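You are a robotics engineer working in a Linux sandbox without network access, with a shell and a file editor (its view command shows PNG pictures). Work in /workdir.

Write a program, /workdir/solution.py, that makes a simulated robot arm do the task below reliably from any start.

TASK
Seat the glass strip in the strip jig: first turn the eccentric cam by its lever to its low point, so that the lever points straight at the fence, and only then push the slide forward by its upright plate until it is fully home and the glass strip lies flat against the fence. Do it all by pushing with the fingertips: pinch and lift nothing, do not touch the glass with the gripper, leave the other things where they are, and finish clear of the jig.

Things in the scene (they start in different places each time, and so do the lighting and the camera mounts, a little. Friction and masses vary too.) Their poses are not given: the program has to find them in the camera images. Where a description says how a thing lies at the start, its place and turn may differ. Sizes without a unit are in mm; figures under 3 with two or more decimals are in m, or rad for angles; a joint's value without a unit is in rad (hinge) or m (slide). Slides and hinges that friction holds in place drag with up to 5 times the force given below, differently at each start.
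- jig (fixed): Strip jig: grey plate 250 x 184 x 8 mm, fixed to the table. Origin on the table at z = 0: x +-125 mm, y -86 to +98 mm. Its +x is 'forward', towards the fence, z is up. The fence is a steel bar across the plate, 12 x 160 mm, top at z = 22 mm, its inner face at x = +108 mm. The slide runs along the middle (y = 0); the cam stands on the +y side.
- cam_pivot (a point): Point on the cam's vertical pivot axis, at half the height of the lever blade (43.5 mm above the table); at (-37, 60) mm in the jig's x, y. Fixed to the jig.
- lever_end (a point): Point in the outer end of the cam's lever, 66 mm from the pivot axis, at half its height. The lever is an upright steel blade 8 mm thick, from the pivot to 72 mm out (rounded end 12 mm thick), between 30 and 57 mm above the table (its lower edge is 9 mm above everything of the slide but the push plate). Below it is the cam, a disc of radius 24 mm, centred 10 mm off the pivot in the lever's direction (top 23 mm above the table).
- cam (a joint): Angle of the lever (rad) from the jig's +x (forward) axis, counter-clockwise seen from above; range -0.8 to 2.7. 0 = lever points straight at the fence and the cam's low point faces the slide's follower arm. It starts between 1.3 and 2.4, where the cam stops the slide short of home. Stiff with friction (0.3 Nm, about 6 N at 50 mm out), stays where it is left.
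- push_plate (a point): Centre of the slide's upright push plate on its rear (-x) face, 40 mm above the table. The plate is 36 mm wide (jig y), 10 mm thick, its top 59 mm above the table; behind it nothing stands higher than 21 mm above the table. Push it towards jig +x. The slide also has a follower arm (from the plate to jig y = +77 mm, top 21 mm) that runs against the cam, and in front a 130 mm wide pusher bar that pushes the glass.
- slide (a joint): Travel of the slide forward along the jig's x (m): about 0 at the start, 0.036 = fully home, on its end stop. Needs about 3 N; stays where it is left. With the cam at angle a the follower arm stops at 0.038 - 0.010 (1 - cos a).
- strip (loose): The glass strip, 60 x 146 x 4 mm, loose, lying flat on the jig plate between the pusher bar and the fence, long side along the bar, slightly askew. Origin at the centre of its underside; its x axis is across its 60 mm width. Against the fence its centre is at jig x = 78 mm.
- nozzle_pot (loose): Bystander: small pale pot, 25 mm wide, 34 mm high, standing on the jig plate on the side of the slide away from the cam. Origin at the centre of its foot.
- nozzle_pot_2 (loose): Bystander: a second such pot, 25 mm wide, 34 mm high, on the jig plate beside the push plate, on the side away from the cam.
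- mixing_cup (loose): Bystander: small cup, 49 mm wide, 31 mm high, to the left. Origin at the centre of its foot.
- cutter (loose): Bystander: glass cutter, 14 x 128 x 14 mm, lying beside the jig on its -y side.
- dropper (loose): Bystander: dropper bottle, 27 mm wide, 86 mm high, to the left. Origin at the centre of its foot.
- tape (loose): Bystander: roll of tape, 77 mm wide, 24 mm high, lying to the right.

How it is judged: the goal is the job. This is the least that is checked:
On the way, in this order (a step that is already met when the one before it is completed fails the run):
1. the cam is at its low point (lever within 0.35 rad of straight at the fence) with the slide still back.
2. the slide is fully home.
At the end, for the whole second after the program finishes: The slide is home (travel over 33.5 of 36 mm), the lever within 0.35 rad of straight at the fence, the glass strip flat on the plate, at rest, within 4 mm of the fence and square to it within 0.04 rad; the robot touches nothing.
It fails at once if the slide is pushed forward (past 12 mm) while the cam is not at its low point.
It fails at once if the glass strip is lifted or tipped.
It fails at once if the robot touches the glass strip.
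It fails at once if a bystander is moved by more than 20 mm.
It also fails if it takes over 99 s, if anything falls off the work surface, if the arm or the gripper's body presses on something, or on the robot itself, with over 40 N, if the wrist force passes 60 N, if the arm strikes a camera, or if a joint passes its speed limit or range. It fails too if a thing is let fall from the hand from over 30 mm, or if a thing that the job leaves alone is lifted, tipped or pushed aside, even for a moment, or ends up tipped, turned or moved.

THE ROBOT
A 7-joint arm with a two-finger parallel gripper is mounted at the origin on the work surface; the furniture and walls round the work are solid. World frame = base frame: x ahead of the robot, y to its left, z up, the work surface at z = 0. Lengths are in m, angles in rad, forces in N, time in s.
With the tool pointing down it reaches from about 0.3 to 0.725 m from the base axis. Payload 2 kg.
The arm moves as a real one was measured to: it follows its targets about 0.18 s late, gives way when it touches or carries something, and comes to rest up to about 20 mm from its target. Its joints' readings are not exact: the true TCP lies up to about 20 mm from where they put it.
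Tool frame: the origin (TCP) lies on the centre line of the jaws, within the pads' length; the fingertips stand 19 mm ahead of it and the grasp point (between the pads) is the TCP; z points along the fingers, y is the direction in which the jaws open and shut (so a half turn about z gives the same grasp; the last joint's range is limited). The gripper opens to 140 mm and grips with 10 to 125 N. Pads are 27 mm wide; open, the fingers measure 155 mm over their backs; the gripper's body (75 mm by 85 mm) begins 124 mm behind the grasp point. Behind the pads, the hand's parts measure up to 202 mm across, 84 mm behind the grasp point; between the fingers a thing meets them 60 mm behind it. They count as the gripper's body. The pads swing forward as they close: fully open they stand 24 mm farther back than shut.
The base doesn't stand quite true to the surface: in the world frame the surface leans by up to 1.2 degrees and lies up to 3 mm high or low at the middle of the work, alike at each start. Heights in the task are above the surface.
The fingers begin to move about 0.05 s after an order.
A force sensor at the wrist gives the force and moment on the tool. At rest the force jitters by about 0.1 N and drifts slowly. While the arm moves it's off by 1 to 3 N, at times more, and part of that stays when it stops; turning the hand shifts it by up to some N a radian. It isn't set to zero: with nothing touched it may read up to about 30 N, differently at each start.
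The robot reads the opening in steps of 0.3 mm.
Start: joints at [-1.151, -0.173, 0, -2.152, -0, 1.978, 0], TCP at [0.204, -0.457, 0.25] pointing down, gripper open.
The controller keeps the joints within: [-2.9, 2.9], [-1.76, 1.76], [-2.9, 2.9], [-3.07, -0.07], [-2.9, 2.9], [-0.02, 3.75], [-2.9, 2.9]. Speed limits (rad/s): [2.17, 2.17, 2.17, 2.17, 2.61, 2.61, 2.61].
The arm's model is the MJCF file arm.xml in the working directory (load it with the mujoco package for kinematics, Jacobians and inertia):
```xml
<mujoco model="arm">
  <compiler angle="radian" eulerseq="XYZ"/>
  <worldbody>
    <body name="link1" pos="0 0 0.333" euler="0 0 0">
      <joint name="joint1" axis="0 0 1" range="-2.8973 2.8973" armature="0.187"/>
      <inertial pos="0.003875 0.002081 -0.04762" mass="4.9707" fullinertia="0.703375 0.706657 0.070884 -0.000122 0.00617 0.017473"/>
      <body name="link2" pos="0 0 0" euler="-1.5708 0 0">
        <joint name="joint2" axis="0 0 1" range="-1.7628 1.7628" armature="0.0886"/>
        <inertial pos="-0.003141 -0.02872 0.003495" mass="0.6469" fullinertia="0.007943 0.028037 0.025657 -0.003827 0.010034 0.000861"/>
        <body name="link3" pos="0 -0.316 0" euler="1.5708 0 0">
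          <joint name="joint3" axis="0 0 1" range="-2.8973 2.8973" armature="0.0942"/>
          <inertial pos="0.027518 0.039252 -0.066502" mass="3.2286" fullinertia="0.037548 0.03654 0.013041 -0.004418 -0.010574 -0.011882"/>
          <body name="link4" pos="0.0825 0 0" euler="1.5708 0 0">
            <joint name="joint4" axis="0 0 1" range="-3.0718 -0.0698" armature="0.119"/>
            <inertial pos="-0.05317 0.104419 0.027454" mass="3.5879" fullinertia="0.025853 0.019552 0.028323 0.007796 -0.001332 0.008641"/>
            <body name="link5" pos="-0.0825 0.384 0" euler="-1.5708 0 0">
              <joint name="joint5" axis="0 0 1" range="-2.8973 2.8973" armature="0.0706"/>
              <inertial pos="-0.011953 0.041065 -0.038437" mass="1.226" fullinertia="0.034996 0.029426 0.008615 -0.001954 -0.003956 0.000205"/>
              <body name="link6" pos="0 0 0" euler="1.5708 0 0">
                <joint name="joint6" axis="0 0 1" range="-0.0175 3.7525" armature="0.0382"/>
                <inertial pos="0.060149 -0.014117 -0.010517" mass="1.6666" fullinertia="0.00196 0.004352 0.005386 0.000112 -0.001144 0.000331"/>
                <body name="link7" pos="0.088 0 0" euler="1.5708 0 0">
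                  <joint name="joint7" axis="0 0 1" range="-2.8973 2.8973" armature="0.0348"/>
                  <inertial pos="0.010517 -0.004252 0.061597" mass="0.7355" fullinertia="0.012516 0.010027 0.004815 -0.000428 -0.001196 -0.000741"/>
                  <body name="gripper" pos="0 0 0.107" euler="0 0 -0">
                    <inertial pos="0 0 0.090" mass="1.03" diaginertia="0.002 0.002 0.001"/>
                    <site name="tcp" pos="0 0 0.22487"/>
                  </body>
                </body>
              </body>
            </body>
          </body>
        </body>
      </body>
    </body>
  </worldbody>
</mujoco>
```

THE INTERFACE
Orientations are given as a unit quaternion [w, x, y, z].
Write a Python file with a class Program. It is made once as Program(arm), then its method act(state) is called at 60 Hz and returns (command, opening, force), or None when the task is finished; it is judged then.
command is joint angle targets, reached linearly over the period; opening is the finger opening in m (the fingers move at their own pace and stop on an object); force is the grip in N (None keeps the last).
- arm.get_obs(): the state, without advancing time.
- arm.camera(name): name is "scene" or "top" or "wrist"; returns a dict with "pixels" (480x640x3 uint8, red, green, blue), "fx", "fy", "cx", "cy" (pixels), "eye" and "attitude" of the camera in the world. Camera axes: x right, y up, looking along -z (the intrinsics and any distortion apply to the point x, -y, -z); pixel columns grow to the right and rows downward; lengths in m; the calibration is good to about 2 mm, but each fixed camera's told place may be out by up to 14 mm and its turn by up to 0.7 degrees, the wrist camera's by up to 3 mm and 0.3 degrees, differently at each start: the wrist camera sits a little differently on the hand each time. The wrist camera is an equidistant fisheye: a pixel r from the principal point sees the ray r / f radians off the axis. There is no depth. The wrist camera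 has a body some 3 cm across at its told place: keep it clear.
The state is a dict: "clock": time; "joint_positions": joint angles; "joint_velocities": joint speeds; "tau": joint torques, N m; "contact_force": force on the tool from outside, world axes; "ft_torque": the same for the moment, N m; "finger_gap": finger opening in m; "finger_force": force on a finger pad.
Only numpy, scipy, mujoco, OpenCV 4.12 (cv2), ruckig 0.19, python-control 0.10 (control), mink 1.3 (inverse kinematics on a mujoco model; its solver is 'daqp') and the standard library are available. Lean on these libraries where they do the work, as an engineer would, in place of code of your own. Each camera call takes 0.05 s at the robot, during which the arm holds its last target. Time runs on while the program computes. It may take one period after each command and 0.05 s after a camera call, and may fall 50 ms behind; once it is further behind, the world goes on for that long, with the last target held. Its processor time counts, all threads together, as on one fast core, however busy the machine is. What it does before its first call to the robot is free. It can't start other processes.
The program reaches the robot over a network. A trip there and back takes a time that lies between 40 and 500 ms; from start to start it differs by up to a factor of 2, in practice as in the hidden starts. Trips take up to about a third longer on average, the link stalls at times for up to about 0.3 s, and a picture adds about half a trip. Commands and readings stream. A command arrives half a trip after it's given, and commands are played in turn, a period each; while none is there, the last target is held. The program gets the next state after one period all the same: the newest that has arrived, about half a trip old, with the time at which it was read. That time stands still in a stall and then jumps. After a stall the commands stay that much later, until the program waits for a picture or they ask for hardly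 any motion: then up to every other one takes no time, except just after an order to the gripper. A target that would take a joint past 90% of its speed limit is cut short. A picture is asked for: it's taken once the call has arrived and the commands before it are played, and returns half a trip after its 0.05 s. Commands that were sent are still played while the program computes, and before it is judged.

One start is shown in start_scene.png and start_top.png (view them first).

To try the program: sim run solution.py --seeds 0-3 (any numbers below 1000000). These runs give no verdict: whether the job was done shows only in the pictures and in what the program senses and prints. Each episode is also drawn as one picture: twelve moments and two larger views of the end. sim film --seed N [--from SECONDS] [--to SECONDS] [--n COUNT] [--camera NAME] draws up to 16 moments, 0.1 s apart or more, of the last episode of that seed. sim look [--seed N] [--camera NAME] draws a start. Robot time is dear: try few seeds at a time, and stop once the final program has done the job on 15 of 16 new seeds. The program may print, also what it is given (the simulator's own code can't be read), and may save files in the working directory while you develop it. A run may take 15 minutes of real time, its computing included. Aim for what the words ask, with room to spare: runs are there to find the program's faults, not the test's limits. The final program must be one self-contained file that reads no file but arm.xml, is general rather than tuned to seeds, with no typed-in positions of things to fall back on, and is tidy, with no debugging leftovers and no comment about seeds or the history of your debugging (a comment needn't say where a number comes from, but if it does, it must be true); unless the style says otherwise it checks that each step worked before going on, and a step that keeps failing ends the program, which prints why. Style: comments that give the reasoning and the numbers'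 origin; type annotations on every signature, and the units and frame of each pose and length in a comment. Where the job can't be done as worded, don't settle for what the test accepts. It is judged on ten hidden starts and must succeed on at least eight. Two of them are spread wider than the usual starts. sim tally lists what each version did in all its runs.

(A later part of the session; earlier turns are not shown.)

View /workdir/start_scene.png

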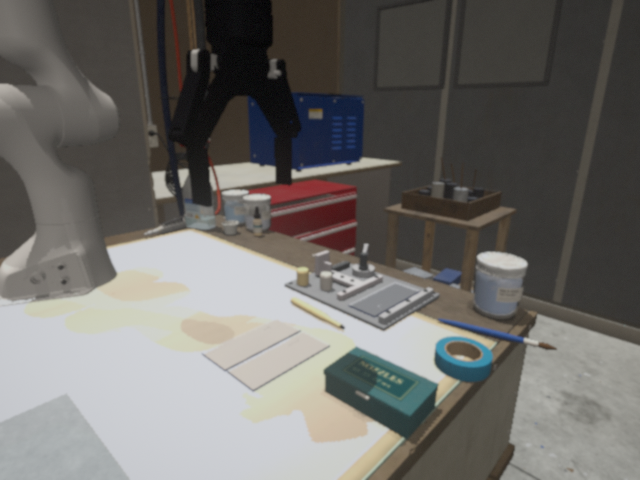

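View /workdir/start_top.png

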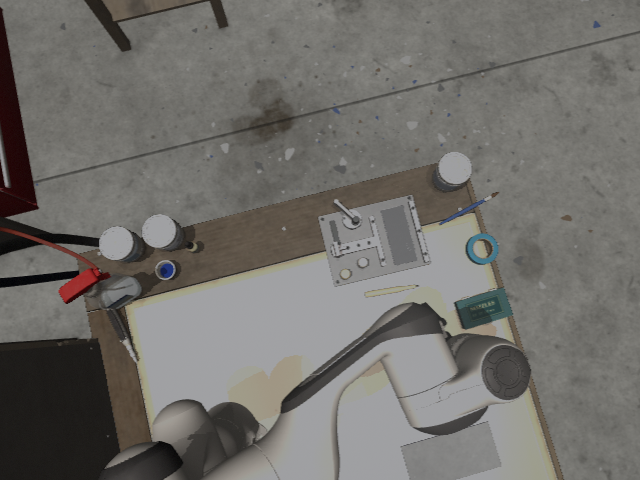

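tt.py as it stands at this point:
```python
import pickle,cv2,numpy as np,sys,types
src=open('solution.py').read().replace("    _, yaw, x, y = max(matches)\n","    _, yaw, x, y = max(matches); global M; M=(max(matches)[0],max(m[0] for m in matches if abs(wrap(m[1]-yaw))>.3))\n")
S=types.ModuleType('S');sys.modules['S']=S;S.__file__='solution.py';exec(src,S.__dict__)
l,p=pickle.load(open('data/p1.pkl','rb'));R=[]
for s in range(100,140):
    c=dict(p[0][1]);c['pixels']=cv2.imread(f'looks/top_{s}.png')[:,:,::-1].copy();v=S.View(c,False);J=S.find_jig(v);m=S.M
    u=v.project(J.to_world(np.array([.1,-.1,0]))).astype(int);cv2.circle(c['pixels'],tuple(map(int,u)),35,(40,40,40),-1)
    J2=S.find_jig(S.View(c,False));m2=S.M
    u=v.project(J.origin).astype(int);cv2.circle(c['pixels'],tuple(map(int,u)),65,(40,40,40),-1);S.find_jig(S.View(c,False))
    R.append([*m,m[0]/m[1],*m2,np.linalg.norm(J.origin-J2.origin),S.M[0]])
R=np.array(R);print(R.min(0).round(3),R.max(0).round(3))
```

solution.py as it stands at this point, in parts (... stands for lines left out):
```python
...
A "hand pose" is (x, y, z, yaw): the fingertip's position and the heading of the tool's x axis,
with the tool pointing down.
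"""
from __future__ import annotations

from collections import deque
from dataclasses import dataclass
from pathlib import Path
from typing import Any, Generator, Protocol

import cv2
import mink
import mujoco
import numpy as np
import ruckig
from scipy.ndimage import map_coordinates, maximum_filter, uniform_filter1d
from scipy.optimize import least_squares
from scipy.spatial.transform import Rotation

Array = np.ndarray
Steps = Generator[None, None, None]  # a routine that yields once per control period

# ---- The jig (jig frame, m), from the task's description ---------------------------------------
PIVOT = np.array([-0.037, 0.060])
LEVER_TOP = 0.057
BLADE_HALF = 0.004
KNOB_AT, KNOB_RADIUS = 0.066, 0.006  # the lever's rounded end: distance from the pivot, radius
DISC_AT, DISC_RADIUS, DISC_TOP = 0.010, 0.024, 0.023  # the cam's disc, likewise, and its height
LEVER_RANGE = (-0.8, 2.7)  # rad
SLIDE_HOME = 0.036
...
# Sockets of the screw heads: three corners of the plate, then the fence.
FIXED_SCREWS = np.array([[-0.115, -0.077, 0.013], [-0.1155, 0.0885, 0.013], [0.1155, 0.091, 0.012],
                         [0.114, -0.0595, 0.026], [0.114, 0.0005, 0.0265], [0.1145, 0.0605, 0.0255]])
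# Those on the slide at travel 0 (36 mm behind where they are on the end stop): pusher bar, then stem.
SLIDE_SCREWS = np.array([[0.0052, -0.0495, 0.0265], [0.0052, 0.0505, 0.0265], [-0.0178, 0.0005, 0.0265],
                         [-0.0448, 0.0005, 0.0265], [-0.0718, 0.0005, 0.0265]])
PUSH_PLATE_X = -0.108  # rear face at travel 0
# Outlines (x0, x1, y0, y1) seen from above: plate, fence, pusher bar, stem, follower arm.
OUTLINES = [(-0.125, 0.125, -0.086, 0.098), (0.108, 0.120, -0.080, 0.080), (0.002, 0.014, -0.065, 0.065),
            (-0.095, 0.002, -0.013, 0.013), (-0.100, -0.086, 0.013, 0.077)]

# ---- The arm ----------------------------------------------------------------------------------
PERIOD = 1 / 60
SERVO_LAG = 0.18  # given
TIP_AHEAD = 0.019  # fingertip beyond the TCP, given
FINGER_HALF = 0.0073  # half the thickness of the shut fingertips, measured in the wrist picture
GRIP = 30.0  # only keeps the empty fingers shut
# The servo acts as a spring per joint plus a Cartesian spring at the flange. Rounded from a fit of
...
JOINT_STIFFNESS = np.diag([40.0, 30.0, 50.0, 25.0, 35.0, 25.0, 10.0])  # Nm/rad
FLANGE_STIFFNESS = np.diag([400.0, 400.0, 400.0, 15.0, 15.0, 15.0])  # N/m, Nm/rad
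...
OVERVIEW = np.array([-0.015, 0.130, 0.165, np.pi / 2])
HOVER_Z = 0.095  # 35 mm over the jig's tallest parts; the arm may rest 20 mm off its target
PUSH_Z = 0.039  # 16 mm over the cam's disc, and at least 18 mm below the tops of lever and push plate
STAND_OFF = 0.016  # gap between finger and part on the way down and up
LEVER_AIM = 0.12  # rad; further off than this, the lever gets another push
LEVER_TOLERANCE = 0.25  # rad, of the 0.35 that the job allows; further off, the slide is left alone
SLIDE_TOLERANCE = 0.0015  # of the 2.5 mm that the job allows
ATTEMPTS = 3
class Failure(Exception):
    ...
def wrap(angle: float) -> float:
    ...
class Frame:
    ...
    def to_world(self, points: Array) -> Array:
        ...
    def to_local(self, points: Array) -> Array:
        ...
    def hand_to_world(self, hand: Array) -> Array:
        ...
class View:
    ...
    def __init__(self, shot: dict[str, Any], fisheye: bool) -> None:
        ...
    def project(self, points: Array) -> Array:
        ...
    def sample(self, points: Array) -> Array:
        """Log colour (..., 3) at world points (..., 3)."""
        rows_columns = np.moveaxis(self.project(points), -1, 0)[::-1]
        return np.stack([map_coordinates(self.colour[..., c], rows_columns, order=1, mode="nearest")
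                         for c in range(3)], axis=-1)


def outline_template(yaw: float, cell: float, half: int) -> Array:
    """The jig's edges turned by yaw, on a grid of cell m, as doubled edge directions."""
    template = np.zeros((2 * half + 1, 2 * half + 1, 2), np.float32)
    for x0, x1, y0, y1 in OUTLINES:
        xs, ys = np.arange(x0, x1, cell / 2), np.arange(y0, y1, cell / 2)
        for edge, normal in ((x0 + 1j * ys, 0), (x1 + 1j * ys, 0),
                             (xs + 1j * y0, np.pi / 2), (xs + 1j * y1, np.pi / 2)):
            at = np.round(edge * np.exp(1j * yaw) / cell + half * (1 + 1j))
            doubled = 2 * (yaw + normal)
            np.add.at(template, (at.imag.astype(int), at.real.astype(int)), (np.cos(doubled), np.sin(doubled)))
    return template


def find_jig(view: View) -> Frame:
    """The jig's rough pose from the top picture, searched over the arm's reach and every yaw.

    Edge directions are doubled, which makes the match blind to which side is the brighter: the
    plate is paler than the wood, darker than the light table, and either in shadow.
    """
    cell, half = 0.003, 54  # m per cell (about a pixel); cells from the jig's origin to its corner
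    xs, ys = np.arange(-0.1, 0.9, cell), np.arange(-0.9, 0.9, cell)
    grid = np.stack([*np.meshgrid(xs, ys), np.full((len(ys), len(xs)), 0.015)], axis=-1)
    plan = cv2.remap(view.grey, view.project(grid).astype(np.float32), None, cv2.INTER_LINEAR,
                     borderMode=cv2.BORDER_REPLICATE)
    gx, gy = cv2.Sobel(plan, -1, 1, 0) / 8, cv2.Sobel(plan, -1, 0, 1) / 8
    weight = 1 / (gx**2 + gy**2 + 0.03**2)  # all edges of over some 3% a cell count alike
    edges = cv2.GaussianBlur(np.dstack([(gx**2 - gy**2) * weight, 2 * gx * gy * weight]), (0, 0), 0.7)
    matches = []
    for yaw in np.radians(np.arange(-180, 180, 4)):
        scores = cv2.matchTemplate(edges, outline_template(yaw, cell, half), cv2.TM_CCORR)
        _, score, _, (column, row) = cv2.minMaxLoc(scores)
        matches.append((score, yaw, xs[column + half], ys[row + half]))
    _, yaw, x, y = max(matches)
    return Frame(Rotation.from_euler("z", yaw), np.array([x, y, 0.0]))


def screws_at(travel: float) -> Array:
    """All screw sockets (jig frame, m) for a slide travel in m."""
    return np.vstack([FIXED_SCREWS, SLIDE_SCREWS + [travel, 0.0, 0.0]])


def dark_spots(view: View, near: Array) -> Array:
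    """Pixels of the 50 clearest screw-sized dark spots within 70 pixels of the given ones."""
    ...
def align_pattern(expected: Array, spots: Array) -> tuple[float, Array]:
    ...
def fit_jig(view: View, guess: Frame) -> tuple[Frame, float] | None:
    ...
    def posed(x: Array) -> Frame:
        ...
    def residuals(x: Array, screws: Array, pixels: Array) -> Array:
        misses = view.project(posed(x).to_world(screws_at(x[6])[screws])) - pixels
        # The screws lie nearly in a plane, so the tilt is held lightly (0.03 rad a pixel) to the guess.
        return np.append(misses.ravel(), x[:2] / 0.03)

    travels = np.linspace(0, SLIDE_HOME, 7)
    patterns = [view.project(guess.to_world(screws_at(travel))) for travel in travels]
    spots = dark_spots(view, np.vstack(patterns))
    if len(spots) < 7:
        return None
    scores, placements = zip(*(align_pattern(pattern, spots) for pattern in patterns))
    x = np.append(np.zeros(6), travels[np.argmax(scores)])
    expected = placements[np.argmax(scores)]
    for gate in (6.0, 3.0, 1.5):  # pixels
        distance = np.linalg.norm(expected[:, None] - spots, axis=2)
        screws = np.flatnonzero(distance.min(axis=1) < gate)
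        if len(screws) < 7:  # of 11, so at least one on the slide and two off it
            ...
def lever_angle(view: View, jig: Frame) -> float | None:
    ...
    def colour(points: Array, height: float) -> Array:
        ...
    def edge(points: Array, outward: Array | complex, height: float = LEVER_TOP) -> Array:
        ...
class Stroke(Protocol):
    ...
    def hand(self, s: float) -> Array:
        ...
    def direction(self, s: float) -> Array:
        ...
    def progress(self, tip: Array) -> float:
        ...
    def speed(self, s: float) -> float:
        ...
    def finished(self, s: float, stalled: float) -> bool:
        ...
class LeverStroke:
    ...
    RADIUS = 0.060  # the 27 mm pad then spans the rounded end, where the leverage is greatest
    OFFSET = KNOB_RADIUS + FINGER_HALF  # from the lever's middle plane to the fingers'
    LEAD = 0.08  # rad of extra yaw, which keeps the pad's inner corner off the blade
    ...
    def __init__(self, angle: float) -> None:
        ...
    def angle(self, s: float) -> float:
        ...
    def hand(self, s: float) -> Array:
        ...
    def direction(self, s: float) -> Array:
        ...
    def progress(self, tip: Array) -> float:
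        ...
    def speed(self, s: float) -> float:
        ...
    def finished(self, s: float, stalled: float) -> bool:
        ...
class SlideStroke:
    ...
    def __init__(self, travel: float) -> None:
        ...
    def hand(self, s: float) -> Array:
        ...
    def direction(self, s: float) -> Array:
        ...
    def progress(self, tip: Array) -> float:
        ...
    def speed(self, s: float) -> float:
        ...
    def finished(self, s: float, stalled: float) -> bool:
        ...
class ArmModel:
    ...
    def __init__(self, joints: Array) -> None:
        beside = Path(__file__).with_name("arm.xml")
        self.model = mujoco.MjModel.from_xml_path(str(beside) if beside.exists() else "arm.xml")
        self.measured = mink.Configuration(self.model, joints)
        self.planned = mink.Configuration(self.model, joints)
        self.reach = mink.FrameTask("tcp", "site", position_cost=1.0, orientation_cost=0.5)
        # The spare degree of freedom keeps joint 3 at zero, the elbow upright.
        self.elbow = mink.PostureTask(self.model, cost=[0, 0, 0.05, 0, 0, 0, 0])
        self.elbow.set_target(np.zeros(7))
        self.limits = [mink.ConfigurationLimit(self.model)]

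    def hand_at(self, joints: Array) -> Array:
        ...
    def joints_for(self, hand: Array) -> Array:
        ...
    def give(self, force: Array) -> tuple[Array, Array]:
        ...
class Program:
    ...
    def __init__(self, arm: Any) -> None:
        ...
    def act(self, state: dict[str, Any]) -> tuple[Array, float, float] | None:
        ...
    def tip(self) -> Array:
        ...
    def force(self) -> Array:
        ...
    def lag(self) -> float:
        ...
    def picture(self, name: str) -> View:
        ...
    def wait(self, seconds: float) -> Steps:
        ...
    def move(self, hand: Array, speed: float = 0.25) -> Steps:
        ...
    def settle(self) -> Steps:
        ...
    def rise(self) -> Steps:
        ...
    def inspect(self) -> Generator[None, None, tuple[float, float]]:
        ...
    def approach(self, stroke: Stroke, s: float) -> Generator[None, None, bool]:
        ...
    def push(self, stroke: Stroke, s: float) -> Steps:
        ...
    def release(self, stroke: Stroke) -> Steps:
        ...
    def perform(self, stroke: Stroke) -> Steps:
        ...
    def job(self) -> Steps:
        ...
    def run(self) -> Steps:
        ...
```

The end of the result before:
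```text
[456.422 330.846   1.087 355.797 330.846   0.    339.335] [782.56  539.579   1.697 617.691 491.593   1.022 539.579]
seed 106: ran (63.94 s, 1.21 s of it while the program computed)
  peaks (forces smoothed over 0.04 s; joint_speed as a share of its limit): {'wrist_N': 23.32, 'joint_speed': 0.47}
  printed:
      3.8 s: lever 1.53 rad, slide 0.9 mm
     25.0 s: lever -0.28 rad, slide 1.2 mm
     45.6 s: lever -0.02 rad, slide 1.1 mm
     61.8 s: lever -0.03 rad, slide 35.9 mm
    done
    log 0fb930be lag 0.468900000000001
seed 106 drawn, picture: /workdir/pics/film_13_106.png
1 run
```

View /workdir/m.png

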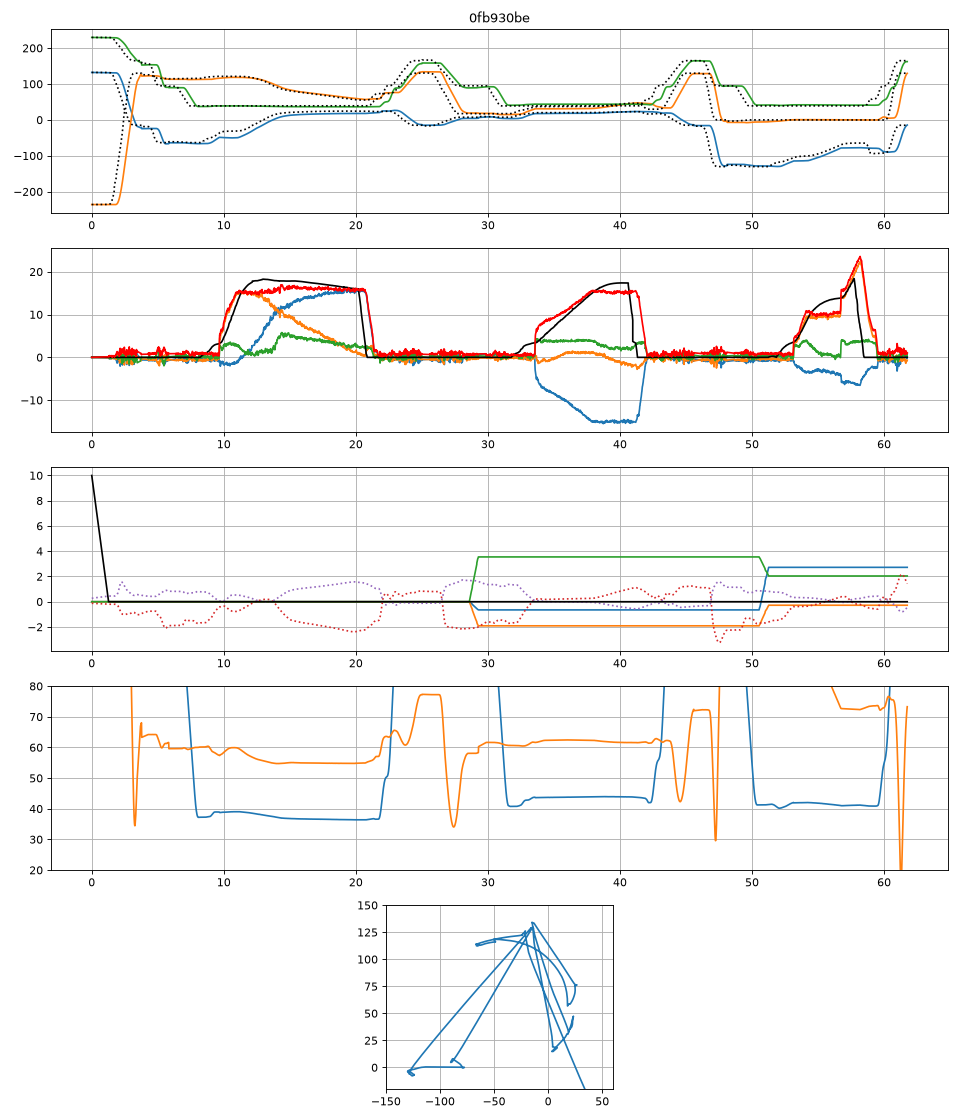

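```bash
cd /workdir; python - <<'E'
s=open('solution.py').read()
a=s.index('def outline_template'); b=s.index('def screws_at')
s=s[:a]+'''def outline_template(yaw: float, cell: float, half: int) -> Array:
    """The jig's edges turned by yaw, on a grid of cell m that reaches half cells from its origin.

    The first two channels hold the direction in which the picture brightens: into the steel bars.
    The plate is paler than the wood but darker than the light table, so its outline goes in the
    last two with the direction doubled, which is the same whichever side is the brighter.
    """
    template = np.zeros((2 * half + 1, 2 * half + 1, 2), np.complex64)
    for outline in [PLATE, *BARS]:
        x0, x1, y0, y1 = outline
        xs, ys = np.arange(x0, x1, cell / 2), np.arange(y0, y1, cell / 2)
        channel, power = (1, 2) if outline is PLATE else (0, 1)
        for edge, inward in ((x0 + 1j * ys, 1), (x1 + 1j * ys, -1), (xs + 1j * y0, 1j), (xs + 1j * y1, -1j)):
            at = np.round(edge * np.exp(1j * yaw) / cell + half * (1 + 1j))
            np.add.at(template, (at.imag.astype(int), at.real.astype(int), channel), (inward * np.exp(1j * yaw)) ** power)
    return template.view(np.float32)


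def find_jig(view: View) -> Frame:
    """The jig's rough pose from the top picture, searched over the arm's reach and every yaw."""
    cell, half = 0.003, 54  # m per cell (about a pixel); cells from the jig's origin to its corner
    xs, ys = np.arange(-0.1, 0.9, cell), np.arange(-0.9, 0.9, cell)
    grid = np.stack([*np.meshgrid(xs, ys), np.full((len(ys), len(xs)), 0.015)], axis=-1)
    plan = cv2.remap(view.grey, view.project(grid).astype(np.float32), None, cv2.INTER_LINEAR,
                     borderValue=np.nan)
    slope = np.nan_to_num(cv2.Sobel(plan, -1, 1, 0) + 1j * cv2.Sobel(plan, -1, 0, 1)) / 8
    slope /= np.hypot(np.abs(slope), 0.03)  # all edges of over some 3% a cell count alike
    edges = cv2.GaussianBlur(np.dstack([slope, slope**2]).astype(np.complex64).view(np.float32), (0, 0), 0.7)
    matches = []
    for yaw in np.radians(np.arange(-180, 180, 4)):
        scores = cv2.matchTemplate(edges, outline_template(yaw, cell, half), cv2.TM_CCORR)
        _, score, _, (column, row) = cv2.minMaxLoc(scores)
        matches.append((score, yaw, xs[column + half], ys[row + half]))
    _, yaw, x, y = max(matches)
    return Frame(Rotation.from_euler("z", yaw), np.array([x, y, 0.0]))


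'''+s[b:]
a=s.index('# Outlines (x0'); b=s.index('# ---- The arm')
s=s[:a]+'''# Outlines (x0, x1, y0, y1) of the bright steel bars at the start: fence, pusher bar, stem.
BARS = [(0.108, 0.120, -0.080, 0.080), (0.001, 0.013, -0.065, 0.065), (-0.096, 0.001, -0.013, 0.013)]

'''+s[b:]
s=s.replace("PIVOT = np","PLATE = (-0.125, 0.125, -0.086, 0.098)  # x0, x1, y0, y1\nPIVOT = np")
s=s.replace('''        beside = Path(__file__).with_name("arm.xml")
        self.model = mujoco.MjModel.from_xml_path(str(beside) if beside.exists() else "arm.xml")''','''        self.model = mujoco.MjModel.from_xml_path("arm.xml")''').replace("from pathlib import Path\n","")
open('solution.py','w').write(s)
E
time python tt.py
```

```text
[440.038 303.611   1.29  345.969 303.611   0.    303.611] [7.06157e+02 4.71042e+02 1.81900e+00 5.82885e+02 3.84680e+02 4.00000e-03
 3.95303e+02]

real	4m5.461s
user	4m5.551s
sys	0m0.584s
```

```bash
cd /workdir; for w in 1.5 2 3; do sed "s/^S=types/src=src.replace('(inward * np.exp(1j * yaw)) ** power','(1 if channel else $w)*(inward * np.exp(1j * yaw)) ** power')\nS=types/; s/;S.find_jig(S.View(c,False))$//" tt.py > tt$w.py; (OMP_NUM_THREADS=1 python tt$w.py | sed "s/^/$w: /") & done; wait
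```

```text
3: [811.079 580.522   1.268 704.964 604.043   0.    704.964] [1.344878e+03 8.666550e+02 1.989000e+00 1.172414e+03 7.646490e+02
3:  3.000000e-03 1.172414e+03]
2: [625.558 410.497   1.328 525.466 410.497   0.    525.466] [1.025517e+03 6.194240e+02 1.957000e+00 8.776490e+02 5.527780e+02
2:  4.000000e-03 8.776490e+02]
1.5: [532.798 338.897   1.38  435.718 338.897   0.    435.718] [8.65837e+02 5.02619e+02 1.94200e+00 7.30267e+02 4.59416e+02 3.00000e-03
1.5:  7.30267e+02]
```

```bash
cd /workdir; python - <<'E'
s=open('solution.py').read()
s=s.replace('''        channel, power = (1, 2) if outline is PLATE else (0, 1)
''','''        # The bars count for more, as only they tell the jig from the same turned half round.
        channel, power, weight = (1, 2, 1.0) if outline is PLATE else (0, 1, 1.5)
''').replace('''            np.add.at(template, (at.imag.astype(int), at.real.astype(int), channel), (inward * np.exp(1j * yaw)) ** power)''','''            np.add.at(template, (at.imag.astype(int), at.real.astype(int), channel),
                      weight * (inward * np.exp(1j * yaw)) ** power)''')
s=s.replace("so at least one on the slide and two off it","so at least one on the slide and two off it")
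open('solution.py','w').write(s)
E
cat solution.py; awk 'length>120' solution.py; python -m pyflakes solution.py
```

```text
"""Seat the glass strip: turn the cam to its low point, then push the slide home.

The top camera finds the jig roughly. The wrist camera then measures the jig, the lever and the
slide relative to the hand, which cancels the errors of the joint readings and the table's lean.
Both pushes are made with the back of the shut fingers, and each is checked in a new picture.

Units: m, rad, N, s. Frames:
  world  the base frame as the joint readings have it
  jig    origin on the table under the plate, +x towards the fence, +y towards the cam, z up
A "hand pose" is (x, y, z, yaw): the fingertip's position and the heading of the tool's x axis,
with the tool pointing down.
"""
from __future__ import annotations

from collections import deque
from dataclasses import dataclass
from typing import Any, Generator, Protocol

import cv2
import mink
import mujoco
import numpy as np
import ruckig
from scipy.ndimage import map_coordinates, maximum_filter, uniform_filter1d
from scipy.optimize import least_squares
from scipy.spatial.transform import Rotation

Array = np.ndarray
Steps = Generator[None, None, None]  # a routine that yields once per control period

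# ---- The jig (jig frame, m), from the task's description ---------------------------------------
PLATE = (-0.125, 0.125, -0.086, 0.098)  # x0, x1, y0, y1
PIVOT = np.array([-0.037, 0.060])
LEVER_TOP = 0.057
BLADE_HALF = 0.004
KNOB_AT, KNOB_RADIUS = 0.066, 0.006  # the lever's rounded end: distance from the pivot, radius
DISC_AT, DISC_RADIUS, DISC_TOP = 0.010, 0.024, 0.023  # the cam's disc, likewise, and its height
LEVER_RANGE = (-0.8, 2.7)  # rad
SLIDE_HOME = 0.036

# ---- The jig (jig frame, m), surveyed in wrist pictures scaled by the plate's given size -------
# Sockets of the screw heads: three corners of the plate, then the fence.
FIXED_SCREWS = np.array([[-0.115, -0.077, 0.013], [-0.1155, 0.0885, 0.013], [0.1155, 0.091, 0.012],
                         [0.114, -0.0595, 0.026], [0.114, 0.0005, 0.0265], [0.1145, 0.0605, 0.0255]])
# Those on the slide at travel 0 (36 mm behind where they are on the end stop): pusher bar, then stem.
SLIDE_SCREWS = np.array([[0.0052, -0.0495, 0.0265], [0.0052, 0.0505, 0.0265], [-0.0178, 0.0005, 0.0265],
                         [-0.0448, 0.0005, 0.0265], [-0.0718, 0.0005, 0.0265]])
PUSH_PLATE_X = -0.108  # rear face at travel 0
# Outlines (x0, x1, y0, y1) of the bright steel bars at the start: fence, pusher bar, stem.
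BARS = [(0.108, 0.120, -0.080, 0.080), (0.001, 0.013, -0.065, 0.065), (-0.096, 0.001, -0.013, 0.013)]

# ---- The arm ----------------------------------------------------------------------------------
PERIOD = 1 / 60
SERVO_LAG = 0.18  # given
TIP_AHEAD = 0.019  # fingertip beyond the TCP, given
FINGER_HALF = 0.0073  # half the thickness of the shut fingertips, measured in the wrist picture
GRIP = 30.0  # only keeps the empty fingers shut
# The servo acts as a spring per joint plus a Cartesian spring at the flange. Rounded from a fit of
# joint torque against following error; together they give way by about 3 mm/N at the fingertip.
JOINT_STIFFNESS = np.diag([40.0, 30.0, 50.0, 25.0, 35.0, 25.0, 10.0])  # Nm/rad
FLANGE_STIFFNESS = np.diag([400.0, 400.0, 400.0, 15.0, 15.0, 15.0])  # N/m, Nm/rad

# ---- The plan (heights are the fingertip's above the table) -------------------------------------
# Hand pose in the jig frame that puts the wrist camera nearly above the pivot, where the lever's
# sides are out of sight, with the whole jig in the part of the picture the fingers leave free.
OVERVIEW = np.array([-0.015, 0.130, 0.165, np.pi / 2])
HOVER_Z = 0.095  # 35 mm over the jig's tallest parts; the arm may rest 20 mm off its target
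PUSH_Z = 0.039  # 16 mm over the cam's disc, and at least 18 mm below the tops of lever and push plate
STAND_OFF = 0.016  # gap between finger and part on the way down and up
LEVER_AIM = 0.12  # rad; further off than this, the lever gets another push
LEVER_TOLERANCE = 0.25  # rad, of the 0.35 that the job allows; further off, the slide is left alone
SLIDE_TOLERANCE = 0.0015  # of the 2.5 mm that the job allows
ATTEMPTS = 3


class Failure(Exception):
    """A step cannot be completed; the message says why."""


def wrap(angle: float) -> float:
    """The same angle within +-pi."""
    return (angle + np.pi) % (2 * np.pi) - np.pi


@dataclass(frozen=True)
class Frame:
    """Pose of a frame in the world: its rotation, and its origin in m."""

    rotation: Rotation
    origin: Array

    def to_world(self, points: Array) -> Array:
        return points @ self.rotation.as_matrix().T + self.origin

    def to_local(self, points: Array) -> Array:
        return (points - self.origin) @ self.rotation.as_matrix()

    def hand_to_world(self, hand: Array) -> Array:
        """A hand pose in this frame as one in the world, its yaw within joint 7's half turn."""
        tip = self.to_world(hand[:3])
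        ahead = self.rotation.apply([np.cos(hand[3]), np.sin(hand[3]), 0.0])
        bearing = np.arctan2(tip[1], tip[0])
        return np.append(tip, bearing + wrap(np.arctan2(ahead[1], ahead[0]) - bearing))


# ================================================================================================
# Seeing
# ================================================================================================
class View:
    """A picture with its camera model."""

    def __init__(self, shot: dict[str, Any], fisheye: bool) -> None:
        # In the logarithm an edge is as strong in shadow as in light. The 12 grey levels added
        # keep the noise of the black gripper down.
        self.colour = np.log(np.asarray(shot["pixels"], np.float32) + 12)
        self.grey = self.colour.mean(axis=2)
        self.focal = np.array([shot["fx"], shot["fy"]])  # pixels
        self.centre = np.array([shot["cx"], shot["cy"]])  # pixels
        self.fisheye = fisheye
        # Turned half about x, so that x is right, y down and z along the line of sight.
        attitude = Rotation.from_quat(shot["attitude"], scalar_first=True)
        self.camera = Frame(attitude * Rotation.from_euler("x", np.pi), np.asarray(shot["eye"]))

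    def project(self, points: Array) -> Array:
        """Pixels (column, row) of world points (..., 3)."""
        local = self.camera.to_local(points)
        across, depth = local[..., :2], local[..., 2:]
        if not self.fisheye:
            return self.centre + self.focal * across / depth
        radius = np.linalg.norm(across, axis=-1, keepdims=True) + 1e-12
        return self.centre + self.focal * across / radius * np.arctan2(radius, depth)

    def sample(self, points: Array) -> Array:
        """Log colour (..., 3) at world points (..., 3)."""
        rows_columns = np.moveaxis(self.project(points), -1, 0)[::-1]
        return np.stack([map_coordinates(self.colour[..., c], rows_columns, order=1, mode="nearest")
                         for c in range(3)], axis=-1)


def outline_template(yaw: float, cell: float, half: int) -> Array:
    """The jig's edges turned by yaw, on a grid of cell m that reaches half cells from its origin.

    The first two channels hold the direction in which the picture brightens: into the steel bars.
    The plate is paler than the wood but darker than the light table, so its outline goes in the
    last two with the direction doubled, which is the same whichever side is the brighter.
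    """
    template = np.zeros((2 * half + 1, 2 * half + 1, 2), np.complex64)
    for outline in [PLATE, *BARS]:
        x0, x1, y0, y1 = outline
        xs, ys = np.arange(x0, x1, cell / 2), np.arange(y0, y1, cell / 2)
        # The bars count for more, as only they tell the jig from the same turned half round.
        channel, power, weight = (1, 2, 1.0) if outline is PLATE else (0, 1, 1.5)
        for edge, inward in ((x0 + 1j * ys, 1), (x1 + 1j * ys, -1), (xs + 1j * y0, 1j), (xs + 1j * y1, -1j)):
            at = np.round(edge * np.exp(1j * yaw) / cell + half * (1 + 1j))
            np.add.at(template, (at.imag.astype(int), at.real.astype(int), channel),
                      weight * (inward * np.exp(1j * yaw)) ** power)
    return template.view(np.float32)


def find_jig(view: View) -> Frame:
    """The jig's rough pose from the top picture, searched over the arm's reach and every yaw."""
    cell, half = 0.003, 54  # m per cell (about a pixel); cells from the jig's origin to its corner
    xs, ys = np.arange(-0.1, 0.9, cell), np.arange(-0.9, 0.9, cell)
    grid = np.stack([*np.meshgrid(xs, ys), np.full((len(ys), len(xs)), 0.015)], axis=-1)
    plan = cv2.remap(view.grey, view.project(grid).astype(np.float32), None, cv2.INTER_LINEAR,
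                     borderValue=np.nan)
    slope = np.nan_to_num(cv2.Sobel(plan, -1, 1, 0) + 1j * cv2.Sobel(plan, -1, 0, 1)) / 8
    slope /= np.hypot(np.abs(slope), 0.03)  # all edges of over some 3% a cell count alike
    edges = cv2.GaussianBlur(np.dstack([slope, slope**2]).astype(np.complex64).view(np.float32), (0, 0), 0.7)
    matches = []
    for yaw in np.radians(np.arange(-180, 180, 4)):
        scores = cv2.matchTemplate(edges, outline_template(yaw, cell, half), cv2.TM_CCORR)
        _, score, _, (column, row) = cv2.minMaxLoc(scores)
        matches.append((score, yaw, xs[column + half], ys[row + half]))
    _, yaw, x, y = max(matches)
    return Frame(Rotation.from_euler("z", yaw), np.array([x, y, 0.0]))


def screws_at(travel: float) -> Array:
    """All screw sockets (jig frame, m) for a slide travel in m."""
    return np.vstack([FIXED_SCREWS, SLIDE_SCREWS + [travel, 0.0, 0.0]])


def dark_spots(view: View, near: Array) -> Array:
    """Pixels of the 50 clearest screw-sized dark spots within 70 pixels of the given ones."""
    smooth = cv2.GaussianBlur(view.grey, (0, 0), 1.8)  # a socket is some 4 pixels wide
    xx, yy, xy = (cv2.Sobel(smooth, -1, *order) / 4 for order in ((2, 0), (0, 2), (1, 1)))
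    # The smaller curvature is large in a pit, and about zero along an edge or a shadow's rim.
    pit = (xx + yy) / 2 - np.hypot((xx - yy) / 2, xy)
    peaks = (pit == maximum_filter(pit, 7)) & (pit > 0.003)
    rows, columns = np.add(np.nonzero(peaks[3:-3, 3:-3]), 3)
    close = np.linalg.norm(np.c_[columns, rows][:, None] - near, axis=2).min(axis=1) < 70
    keep = np.flatnonzero(close)[np.argsort(-pit[rows, columns][close])[:50]]
    r, c = rows[keep], columns[keep]
    # A parabola through each peak and its neighbours places it between pixels.
    left, right, above, below, peak = pit[r, c - 1], pit[r, c + 1], pit[r - 1, c], pit[r + 1, c], pit[r, c]
    return np.c_[c + (left - right) / (2 * (left + right - 2 * peak) - 1e-12),
                 r + (above - below) / (2 * (above + below - 2 * peak) - 1e-12)]


def align_pattern(expected: Array, spots: Array) -> tuple[float, Array]:
    """Shift, turn and scale the expected pixels onto the spots; returns a score and those pixels.

    Every pair of screws is tried on every pair of spots. The limits (12% of scale, 0.15 rad,
    70 pixels) cover the top camera's and the joint readings' errors together.
    """
    model, seen = expected @ [1, 1j], spots @ [1, 1j]
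    first, second = np.nonzero(np.triu(np.abs(model[:, None] - model) > 80))
    factor = (seen[None, :] - seen[:, None]) / (model[second] - model[first])[:, None, None]
    near = np.abs(seen - model[first][:, None]) < 70
    pair, spot, other = np.nonzero((np.abs(np.abs(factor) - 1) < 0.12) & (np.abs(np.angle(factor)) < 0.15)
                                   & near[:, :, None])
    if len(pair) == 0:
        return 0.0, expected
    placed = seen[spot, None] + factor[pair, spot, other][:, None] * (model - model[first[pair], None])
    scores = np.exp(-(np.abs(placed[:, :, None] - seen).min(axis=2) / 4) ** 2).sum(axis=1)
    best = placed[scores.argmax()]
    return scores.max(), np.c_[best.real, best.imag]


def fit_jig(view: View, guess: Frame) -> tuple[Frame, float] | None:
    """The jig's pose and the slide's travel (m) from the screws in a wrist picture, if they fit."""
    def posed(x: Array) -> Frame:
        return Frame(Rotation.from_rotvec(x[:3]) * guess.rotation, guess.origin + x[3:6])

    def residuals(x: Array, screws: Array, pixels: Array) -> Array:
        misses = view.project(posed(x).to_world(screws_at(x[6])[screws])) - pixels
        # The screws lie nearly in a plane, so the tilt is held lightly (0.03 rad a pixel) to the guess.
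        return np.append(misses.ravel(), x[:2] / 0.03)

    travels = np.linspace(0, SLIDE_HOME, 7)
    patterns = [view.project(guess.to_world(screws_at(travel))) for travel in travels]
    spots = dark_spots(view, np.vstack(patterns))
    if len(spots) < 7:
        return None
    scores, placements = zip(*(align_pattern(pattern, spots) for pattern in patterns))
    x = np.append(np.zeros(6), travels[np.argmax(scores)])
    expected = placements[np.argmax(scores)]
    for gate in (6.0, 3.0, 1.5):  # pixels
        distance = np.linalg.norm(expected[:, None] - spots, axis=2)
        screws = np.flatnonzero(distance.min(axis=1) < gate)
        if len(screws) < 7:  # of 11, so at least one on the slide and two off it
            return None
        x = least_squares(residuals, x, args=(screws, spots[distance.argmin(axis=1)[screws]]),
                          loss="soft_l1", f_scale=0.5, x_scale=0.01).x
        expected = view.project(posed(x).to_world(screws_at(x[6])))
    return posed(x), float(x[6])


def lever_angle(view: View, jig: Frame) -> float | None:
    """The lever's angle (rad, jig frame): where the outlines of lever and disc best match edges."""
    angles = np.arange(LEVER_RANGE[0], LEVER_RANGE[1], 0.01)

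    def colour(points: Array, height: float) -> Array:
        """Log colour, for each angle, at points that turn with the lever (along + i * across, m)."""
        at = PIVOT @ [1, 1j] + np.exp(1j * angles)[:, None] * points
        return view.sample(jig.to_world(np.stack([at.real, at.imag, np.full(at.shape, height)], axis=-1)))

    def edge(points: Array, outward: Array | complex, height: float = LEVER_TOP) -> Array:
        """Mean strength (0 to 1) of an edge; smoothing along it first cancels the floor's grain."""
        step = colour(points + 0.0012 * outward, height) - colour(points - 0.0012 * outward, height)
        strength = np.linalg.norm(uniform_filter1d(step, 5, axis=1), axis=2)
        return (strength / (strength + 0.15)).mean(axis=1)

    along = np.arange(0.014, 0.060, 0.0015)  # from the hub to the rounded end
    knob, disc = np.exp(1j * np.linspace(-2.0, 2.0, 17)), np.exp(1j * np.linspace(0.3, 2 * np.pi - 0.3, 60))
    # Both sides of the blade must show, and its middle be plain: a shadow's rim is a single edge.
    sides = np.sqrt(edge(along + 1j * BLADE_HALF, 1j) * edge(along - 1j * BLADE_HALF, -1j))
    scores = (2 * sides - edge(along + 0j, 1j) + edge(KNOB_AT + KNOB_RADIUS * knob, knob)
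              + edge(DISC_AT + DISC_RADIUS * disc, disc, DISC_TOP)) / 4
    best = angles[scores.argmax()]
    rival = scores[np.abs(angles - best) > 0.3].max()
< truncated lines 273-308 >
...tiffest cam takes 1.5 Nm / 66 mm = 23 N; the wrist may bear 60 N

    def __init__(self, angle: float) -> None:
        self.side = np.sign(angle)  # +1: the finger is on the counter-clockwise side of the lever
        self.start = -abs(angle) * self.RADIUS

    def angle(self, s: float) -> float:
        return -self.side * s / self.RADIUS

    def hand(self, s: float) -> Array:
        tip = np.exp(1j * self.angle(s)) * (self.RADIUS + 1j * self.side * self.OFFSET)
        return np.array([PIVOT[0] + tip.real, PIVOT[1] + tip.imag, PUSH_Z, self.angle(s) - self.side * self.LEAD])

    def direction(self, s: float) -> Array:
        return self.side * np.array([np.sin(self.angle(s)), -np.cos(self.angle(s)), 0.0])

    def progress(self, tip: Array) -> float:
        x, y = tip[:2] - PIVOT
        middle = np.mean(LEVER_RANGE)
        angle = middle + wrap(np.arctan2(y, x) - self.side * np.arcsin(self.OFFSET / np.hypot(x, y)) - middle)
        return -self.side * angle * self.RADIUS

    def speed(self, s: float) -> float:
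        # No stop marks the goal, so creep up to it: at 4 mm/s a second's delay costs 0.07 rad.
        return float(np.clip(-0.9 * s, 0.004, 0.025))

    def finished(self, s: float, stalled: float) -> bool:
        return s > -0.002  # the commands still on their way add about that much


class SlideStroke:
    """A straight push along the jig's middle line, to the slide's end stop."""

    force_limit = 35.0  # the stiffest slide takes 15 N

    def __init__(self, travel: float) -> None:
        self.start = travel - SLIDE_HOME

    def hand(self, s: float) -> Array:
        return np.array([PUSH_PLATE_X + SLIDE_HOME + s - FINGER_HALF, 0.0, PUSH_Z, np.pi / 2])

    def direction(self, s: float) -> Array:
        return np.array([1.0, 0.0, 0.0])

    def progress(self, tip: Array) -> float:
        return tip[0] - self.hand(0.0)[0]

    def speed(self, s: float) -> float:
        return 0.018  # slow enough for the glass to square up without coasting

    def finished(self, s: float, stalled: float) -> bool:
        # Near the goal, 20 mm of stall (7 N more) is the stop. Well past it, the finger has missed.
        return (s > -0.008 and stalled > 0.020) or s > 0.012


# ================================================================================================
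# Moving
# ================================================================================================
class ArmModel:
    """Kinematics and servo stiffness of the arm."""

    def __init__(self, joints: Array) -> None:
        self.model = mujoco.MjModel.from_xml_path("arm.xml")
        self.measured = mink.Configuration(self.model, joints)
        self.planned = mink.Configuration(self.model, joints)
        self.reach = mink.FrameTask("tcp", "site", position_cost=1.0, orientation_cost=0.5)
        # The spare degree of freedom keeps joint 3 at zero, the elbow upright.
        self.elbow = mink.PostureTask(self.model, cost=[0, 0, 0.05, 0, 0, 0, 0])
        self.elbow.set_target(np.zeros(7))
        self.limits = [mink.ConfigurationLimit(self.model)]

    def hand_at(self, joints: Array) -> Array:
        """Hand pose (world) for joint angles."""
        self.measured.update(joints)
        tcp = self.measured.data.site("tcp")
        axes = tcp.xmat.reshape(3, 3)
        return np.append(tcp.xpos + TIP_AHEAD * axes[:, 2], np.arctan2(axes[1, 0], axes[0, 0]))

    def joints_for(self, hand: Array) -> Array:
        """Joint angles for a hand pose (world) close to the last one asked for."""
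        down = mink.SO3.from_z_radians(hand[3]) @ mink.SO3.from_x_radians(np.pi)
        self.reach.set_target(mink.SE3.from_rotation_and_translation(down, hand[:3] + [0, 0, TIP_AHEAD]))
        for _ in range(2):
            step = mink.solve_ik(self.planned, [self.reach, self.elbow], 1.0, "daqp", 1e-3, limits=self.limits)
            self.planned.integrate_inplace(step, 1.0)
        return self.planned.q

    def give(self, force: Array) -> tuple[Array, Array]:
        """How far the joints (rad) and the TCP (world, m) give way to a force (world, N) on the TCP."""
        flange, tcp = np.zeros((6, 7)), np.zeros((3, 7))
        mujoco.mj_jacBody(self.model, self.planned.data, flange[:3], flange[3:], self.model.body("gripper").id)
        mujoco.mj_jacSite(self.model, self.planned.data, tcp, None, self.model.site("tcp").id)
        joints = np.linalg.solve(JOINT_STIFFNESS + flange.T @ FLANGE_STIFFNESS @ flange, tcp.T @ force)
        return joints, tcp @ joints


class Program:
    """Runs the job as a generator that sets the targets below and yields once per period."""

    def __init__(self, arm: Any) -> None:
        self.arm = arm
        self.state = arm.get_obs()
        joints = np.array(self.state["joint_positions"])
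        self.model = ArmModel(joints)
        self.target = self.model.hand_at(joints)  # hand pose (world)
        self.trim = np.zeros(3)  # added to the target to make up for joint friction (world, m)
        self.load = np.zeros(3)  # force that the fingertip is to exert (world, N)
        self.trips: list[float] = []  # measured round trips of the link (s)
        self.jig: Frame
        self.steps = self.run()

    def act(self, state: dict[str, Any]) -> tuple[Array, float, float] | None:
        self.state = state
        try:
            next(self.steps)
        except StopIteration:
            return None
        joints = self.model.joints_for(self.target + np.append(self.trim, 0.0))
        # Leading the target by what the load will bend keeps the hand upright and on its path.
        return joints + self.model.give(self.load)[0], 0.0, GRIP

    # ---- Senses ---------------------------------------------------------------------------------
    def tip(self) -> Array:
        """Measured fingertip position (world, m)."""
        return self.model.hand_at(np.array(self.state["joint_positions"]))[:3]

    def force(self) -> Array:
        """Wrist force (world, N), with the sensor's unknown offset."""
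        return np.array(self.state["contact_force"])

    def lag(self) -> float:
        """Time (s) from giving a command to reading its effect."""
        return float(np.median(self.trips)) + SERVO_LAG

    def picture(self, name: str) -> View:
        """Takes a picture, and times the link by it: the call lasts 1.5 trips and 0.05 s."""
        before = self.arm.get_obs()["clock"]
        shot = self.arm.camera(name)
        self.trips.append(np.clip((self.arm.get_obs()["clock"] - before - 0.05) / 1.5, 0.04, 0.67))
        return View(shot, fisheye=name == "wrist")

    # ---- Free motion ----------------------------------------------------------------------------
    def wait(self, seconds: float) -> Steps:
        for _ in range(round(seconds / PERIOD)):
            yield

    def move(self, hand: Array, speed: float = 0.25) -> Steps:
        """Takes the target in a straight line to a hand pose (world), at up to speed m/s."""
        request, trajectory = ruckig.InputParameter(4), ruckig.Trajectory(4)
        request.current_position, request.target_position = list(self.target), list(hand)
        request.max_velocity = [speed] * 3 + [1.2]  # the yaw's is under half of joint 7's limit
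        request.max_acceleration = [0.5] * 3 + [2.5]
        request.max_jerk = [3.0] * 3 + [15.0]
        request.synchronization = ruckig.Synchronization.Phase
        ruckig.Ruckig(4).calculate(request, trajectory)
        for time in np.arange(PERIOD, trajectory.duration + PERIOD, PERIOD):
            self.target = np.array(trajectory.at_time(min(time, trajectory.duration))[0])
            yield

    def settle(self) -> Steps:
        """Trims the target, for up to 3 s, until the fingertip is within 6 mm of it.

        Asking for less would only wind the trim up against the joints' stiction.
        """
        yield from self.wait(self.lag() + 0.25)
        for _ in range(round(3.0 / PERIOD)):
            error = self.target[:3] - self.tip()
            if np.linalg.norm(error) < 0.006:
                return
            # An integrator with a gain of under 0.5 / lag hardly overshoots.
            self.trim = np.clip(self.trim + error * PERIOD * 0.5 / (self.lag() + 0.1), -0.025, 0.025)
            yield

    def rise(self) -> Steps:
        """Goes straight up until the fingertip is clear of the jig."""
        yield from self.move(self.target + [0, 0, max(0.0, HOVER_Z - self.jig.to_local(self.target[:3])[2]), 0])

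    # ---- Steps of the job -----------------------------------------------------------------------
    def inspect(self) -> Generator[None, None, tuple[float, float]]:
        """Updates the jig's pose from above it; returns the lever's angle (rad) and the travel (m)."""
        # Should a view fail, the next has the shadows and the background elsewhere (jig frame).
        for shift in ([0, 0, 0, 0], [-0.04, 0, 0.02, 0.4], [0.04, -0.01, 0.02, -0.4], [0, 0, 0.06, 0]):
            yield from self.move(self.jig.hand_to_world(OVERVIEW + shift))
            yield from self.wait(0.5)  # the servo's lag; the picture itself waits for the link
            view = self.picture("wrist")
            fit = fit_jig(view, self.jig)
            if fit is not None:
                self.jig, travel = fit
                angle = lever_angle(view, self.jig)
                if angle is not None:
                    print(f"{self.state['clock']:5.1f} s: lever {angle:.2f} rad, slide {travel * 1e3:.1f} mm")
                    return angle, travel
        raise Failure("the wrist camera cannot make out the jig and its lever")

    def approach(self, stroke: Stroke, s: float) -> Generator[None, None, bool]:
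        """Lowers the fingertip to progress s (m) of a stroke; tells if it arrived untouched."""
        low = stroke.hand(s)
        high = low + [0, 0, HOVER_Z - PUSH_Z, 0]
        yield from self.move(self.jig.hand_to_world(high))
        yield from self.settle()
        # The joint readings' error changes with the arm's pose, so measure the jig afresh from here.
        # If the fingers hide too many screws, the last pose stands: it is a few mm off.
        fit = fit_jig(self.picture("wrist"), self.jig)
        if fit is not None:
            self.jig = fit[0]
        free = self.force()
        for _ in self.move(self.jig.hand_to_world(low), speed=0.06):
            if np.linalg.norm(self.force() - free) > 8.0:  # moving alone shifts it by up to 3 N
                return False
            yield
        yield from self.settle()
        return bool(np.linalg.norm(self.target[:3] - self.tip()) < 0.010)

    def push(self, stroke: Stroke, s: float) -> Steps:
        """Pushes along a stroke from progress s (m), leaving the load on.

        A lead point runs along the stroke. The hand's target stays with the fingertip, and the
        stretch between the two is applied as the load that the arm's own stiffness would give.
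        So the force builds up until the part yields, whatever its friction, while the direction of
        the push follows the part and not the lead point, which may be 80 mm further round.
        """
        free = self.force()
        ticks = round(self.lag() / PERIOD)
        leads = deque([s] * ticks, maxlen=ticks)  # the oldest is the one that the readings answer
        stretch = 0.0
        moved_to = lead_when_moved = s
        while True:
            tip = self.jig.to_local(self.tip())
            reached = stroke.progress(tip)
            if reached > moved_to + 0.003:
                moved_to, lead_when_moved = reached, leads[0]
            if stroke.finished(reached, leads[0] - lead_when_moved):
                return
            # The load includes the joints' friction, which is worth up to some 8 N.
            if max(np.linalg.norm(self.force() - free), np.linalg.norm(self.load) - 8.0) > stroke.force_limit:
                print("the push met too much resistance")
                return
            if np.linalg.norm(tip - stroke.hand(reached)[:3]) > 0.015:
                print("the fingertip strayed from its path")
                return
            stretch += (leads[0] - reached - stretch) * PERIOD / 0.3  # smoothed over 0.3 s
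            leads.append(leads[-1] + stroke.speed(s) * PERIOD)
            s = leads[-1] - stretch
            direction = self.jig.rotation.apply(stroke.direction(s))
            self.target = self.jig.hand_to_world(stroke.hand(s))
            self.load = direction * stretch / (direction @ self.model.give(direction)[1])
            yield

    def release(self, stroke: Stroke) -> Steps:
        """Takes the load off, then backs away from the part."""
        reached = stroke.progress(self.jig.to_local(self.tip()))
        for load in np.linspace(self.load, np.zeros(3), 2 + int(np.linalg.norm(self.load) / (25.0 * PERIOD))):
            self.load = load  # falling by 25 N/s
            yield
        # Joint friction makes the fingertip sag by some 8 mm as it reverses, so it rises meanwhile.
        yield from self.move(self.jig.hand_to_world(stroke.hand(reached - STAND_OFF) + [0, 0, 0.02, 0]), speed=0.06)

    def perform(self, stroke: Stroke) -> Steps:
        """One attempt at a stroke, from above the jig and back."""
        if (yield from self.approach(stroke, stroke.start - STAND_OFF)):
            yield from self.push(stroke, stroke.start - STAND_OFF)
            yield from self.release(stroke)
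        else:
            print("the fingertip did not get down beside the part")
        yield from self.rise()

    def job(self) -> Steps:
        yield  # sends the order to shut the fingers
        self.jig = find_jig(self.picture("top"))
        angle, travel = yield from self.inspect()

        # An attempt takes up to about 24 s, and the slide must get its turn within the 99 s.
        for _ in range(ATTEMPTS):
            if abs(angle) > LEVER_AIM and self.state["clock"] < 48.0:
                yield from self.perform(LeverStroke(angle))
                angle, travel = yield from self.inspect()
        if abs(angle) > LEVER_TOLERANCE:
            raise Failure(f"the lever stays {angle:.2f} rad from the cam's low point")

        # At home the pusher bar leaves the glass no room but flat along the fence.
        for _ in range(ATTEMPTS):
            if travel < SLIDE_HOME - SLIDE_TOLERANCE and self.state["clock"] < 74.0:
                yield from self.perform(SlideStroke(travel))
                angle, travel = yield from self.inspect()
        if travel < SLIDE_HOME - SLIDE_TOLERANCE:
            raise Failure(f"the slide stays {(SLIDE_HOME - travel) * 1e3:.1f} mm short of home")
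        if abs(angle) > LEVER_TOLERANCE:
            raise Failure(f"the lever has moved to {angle:.2f} rad")

    def run(self) -> Steps:
        """The job. It ends, done or not, after an inspection, so with the hand well above the jig."""
        try:
            yield from self.job()
            print("done")
        except Failure as failure:
            print(f"stopped: {failure}")
```

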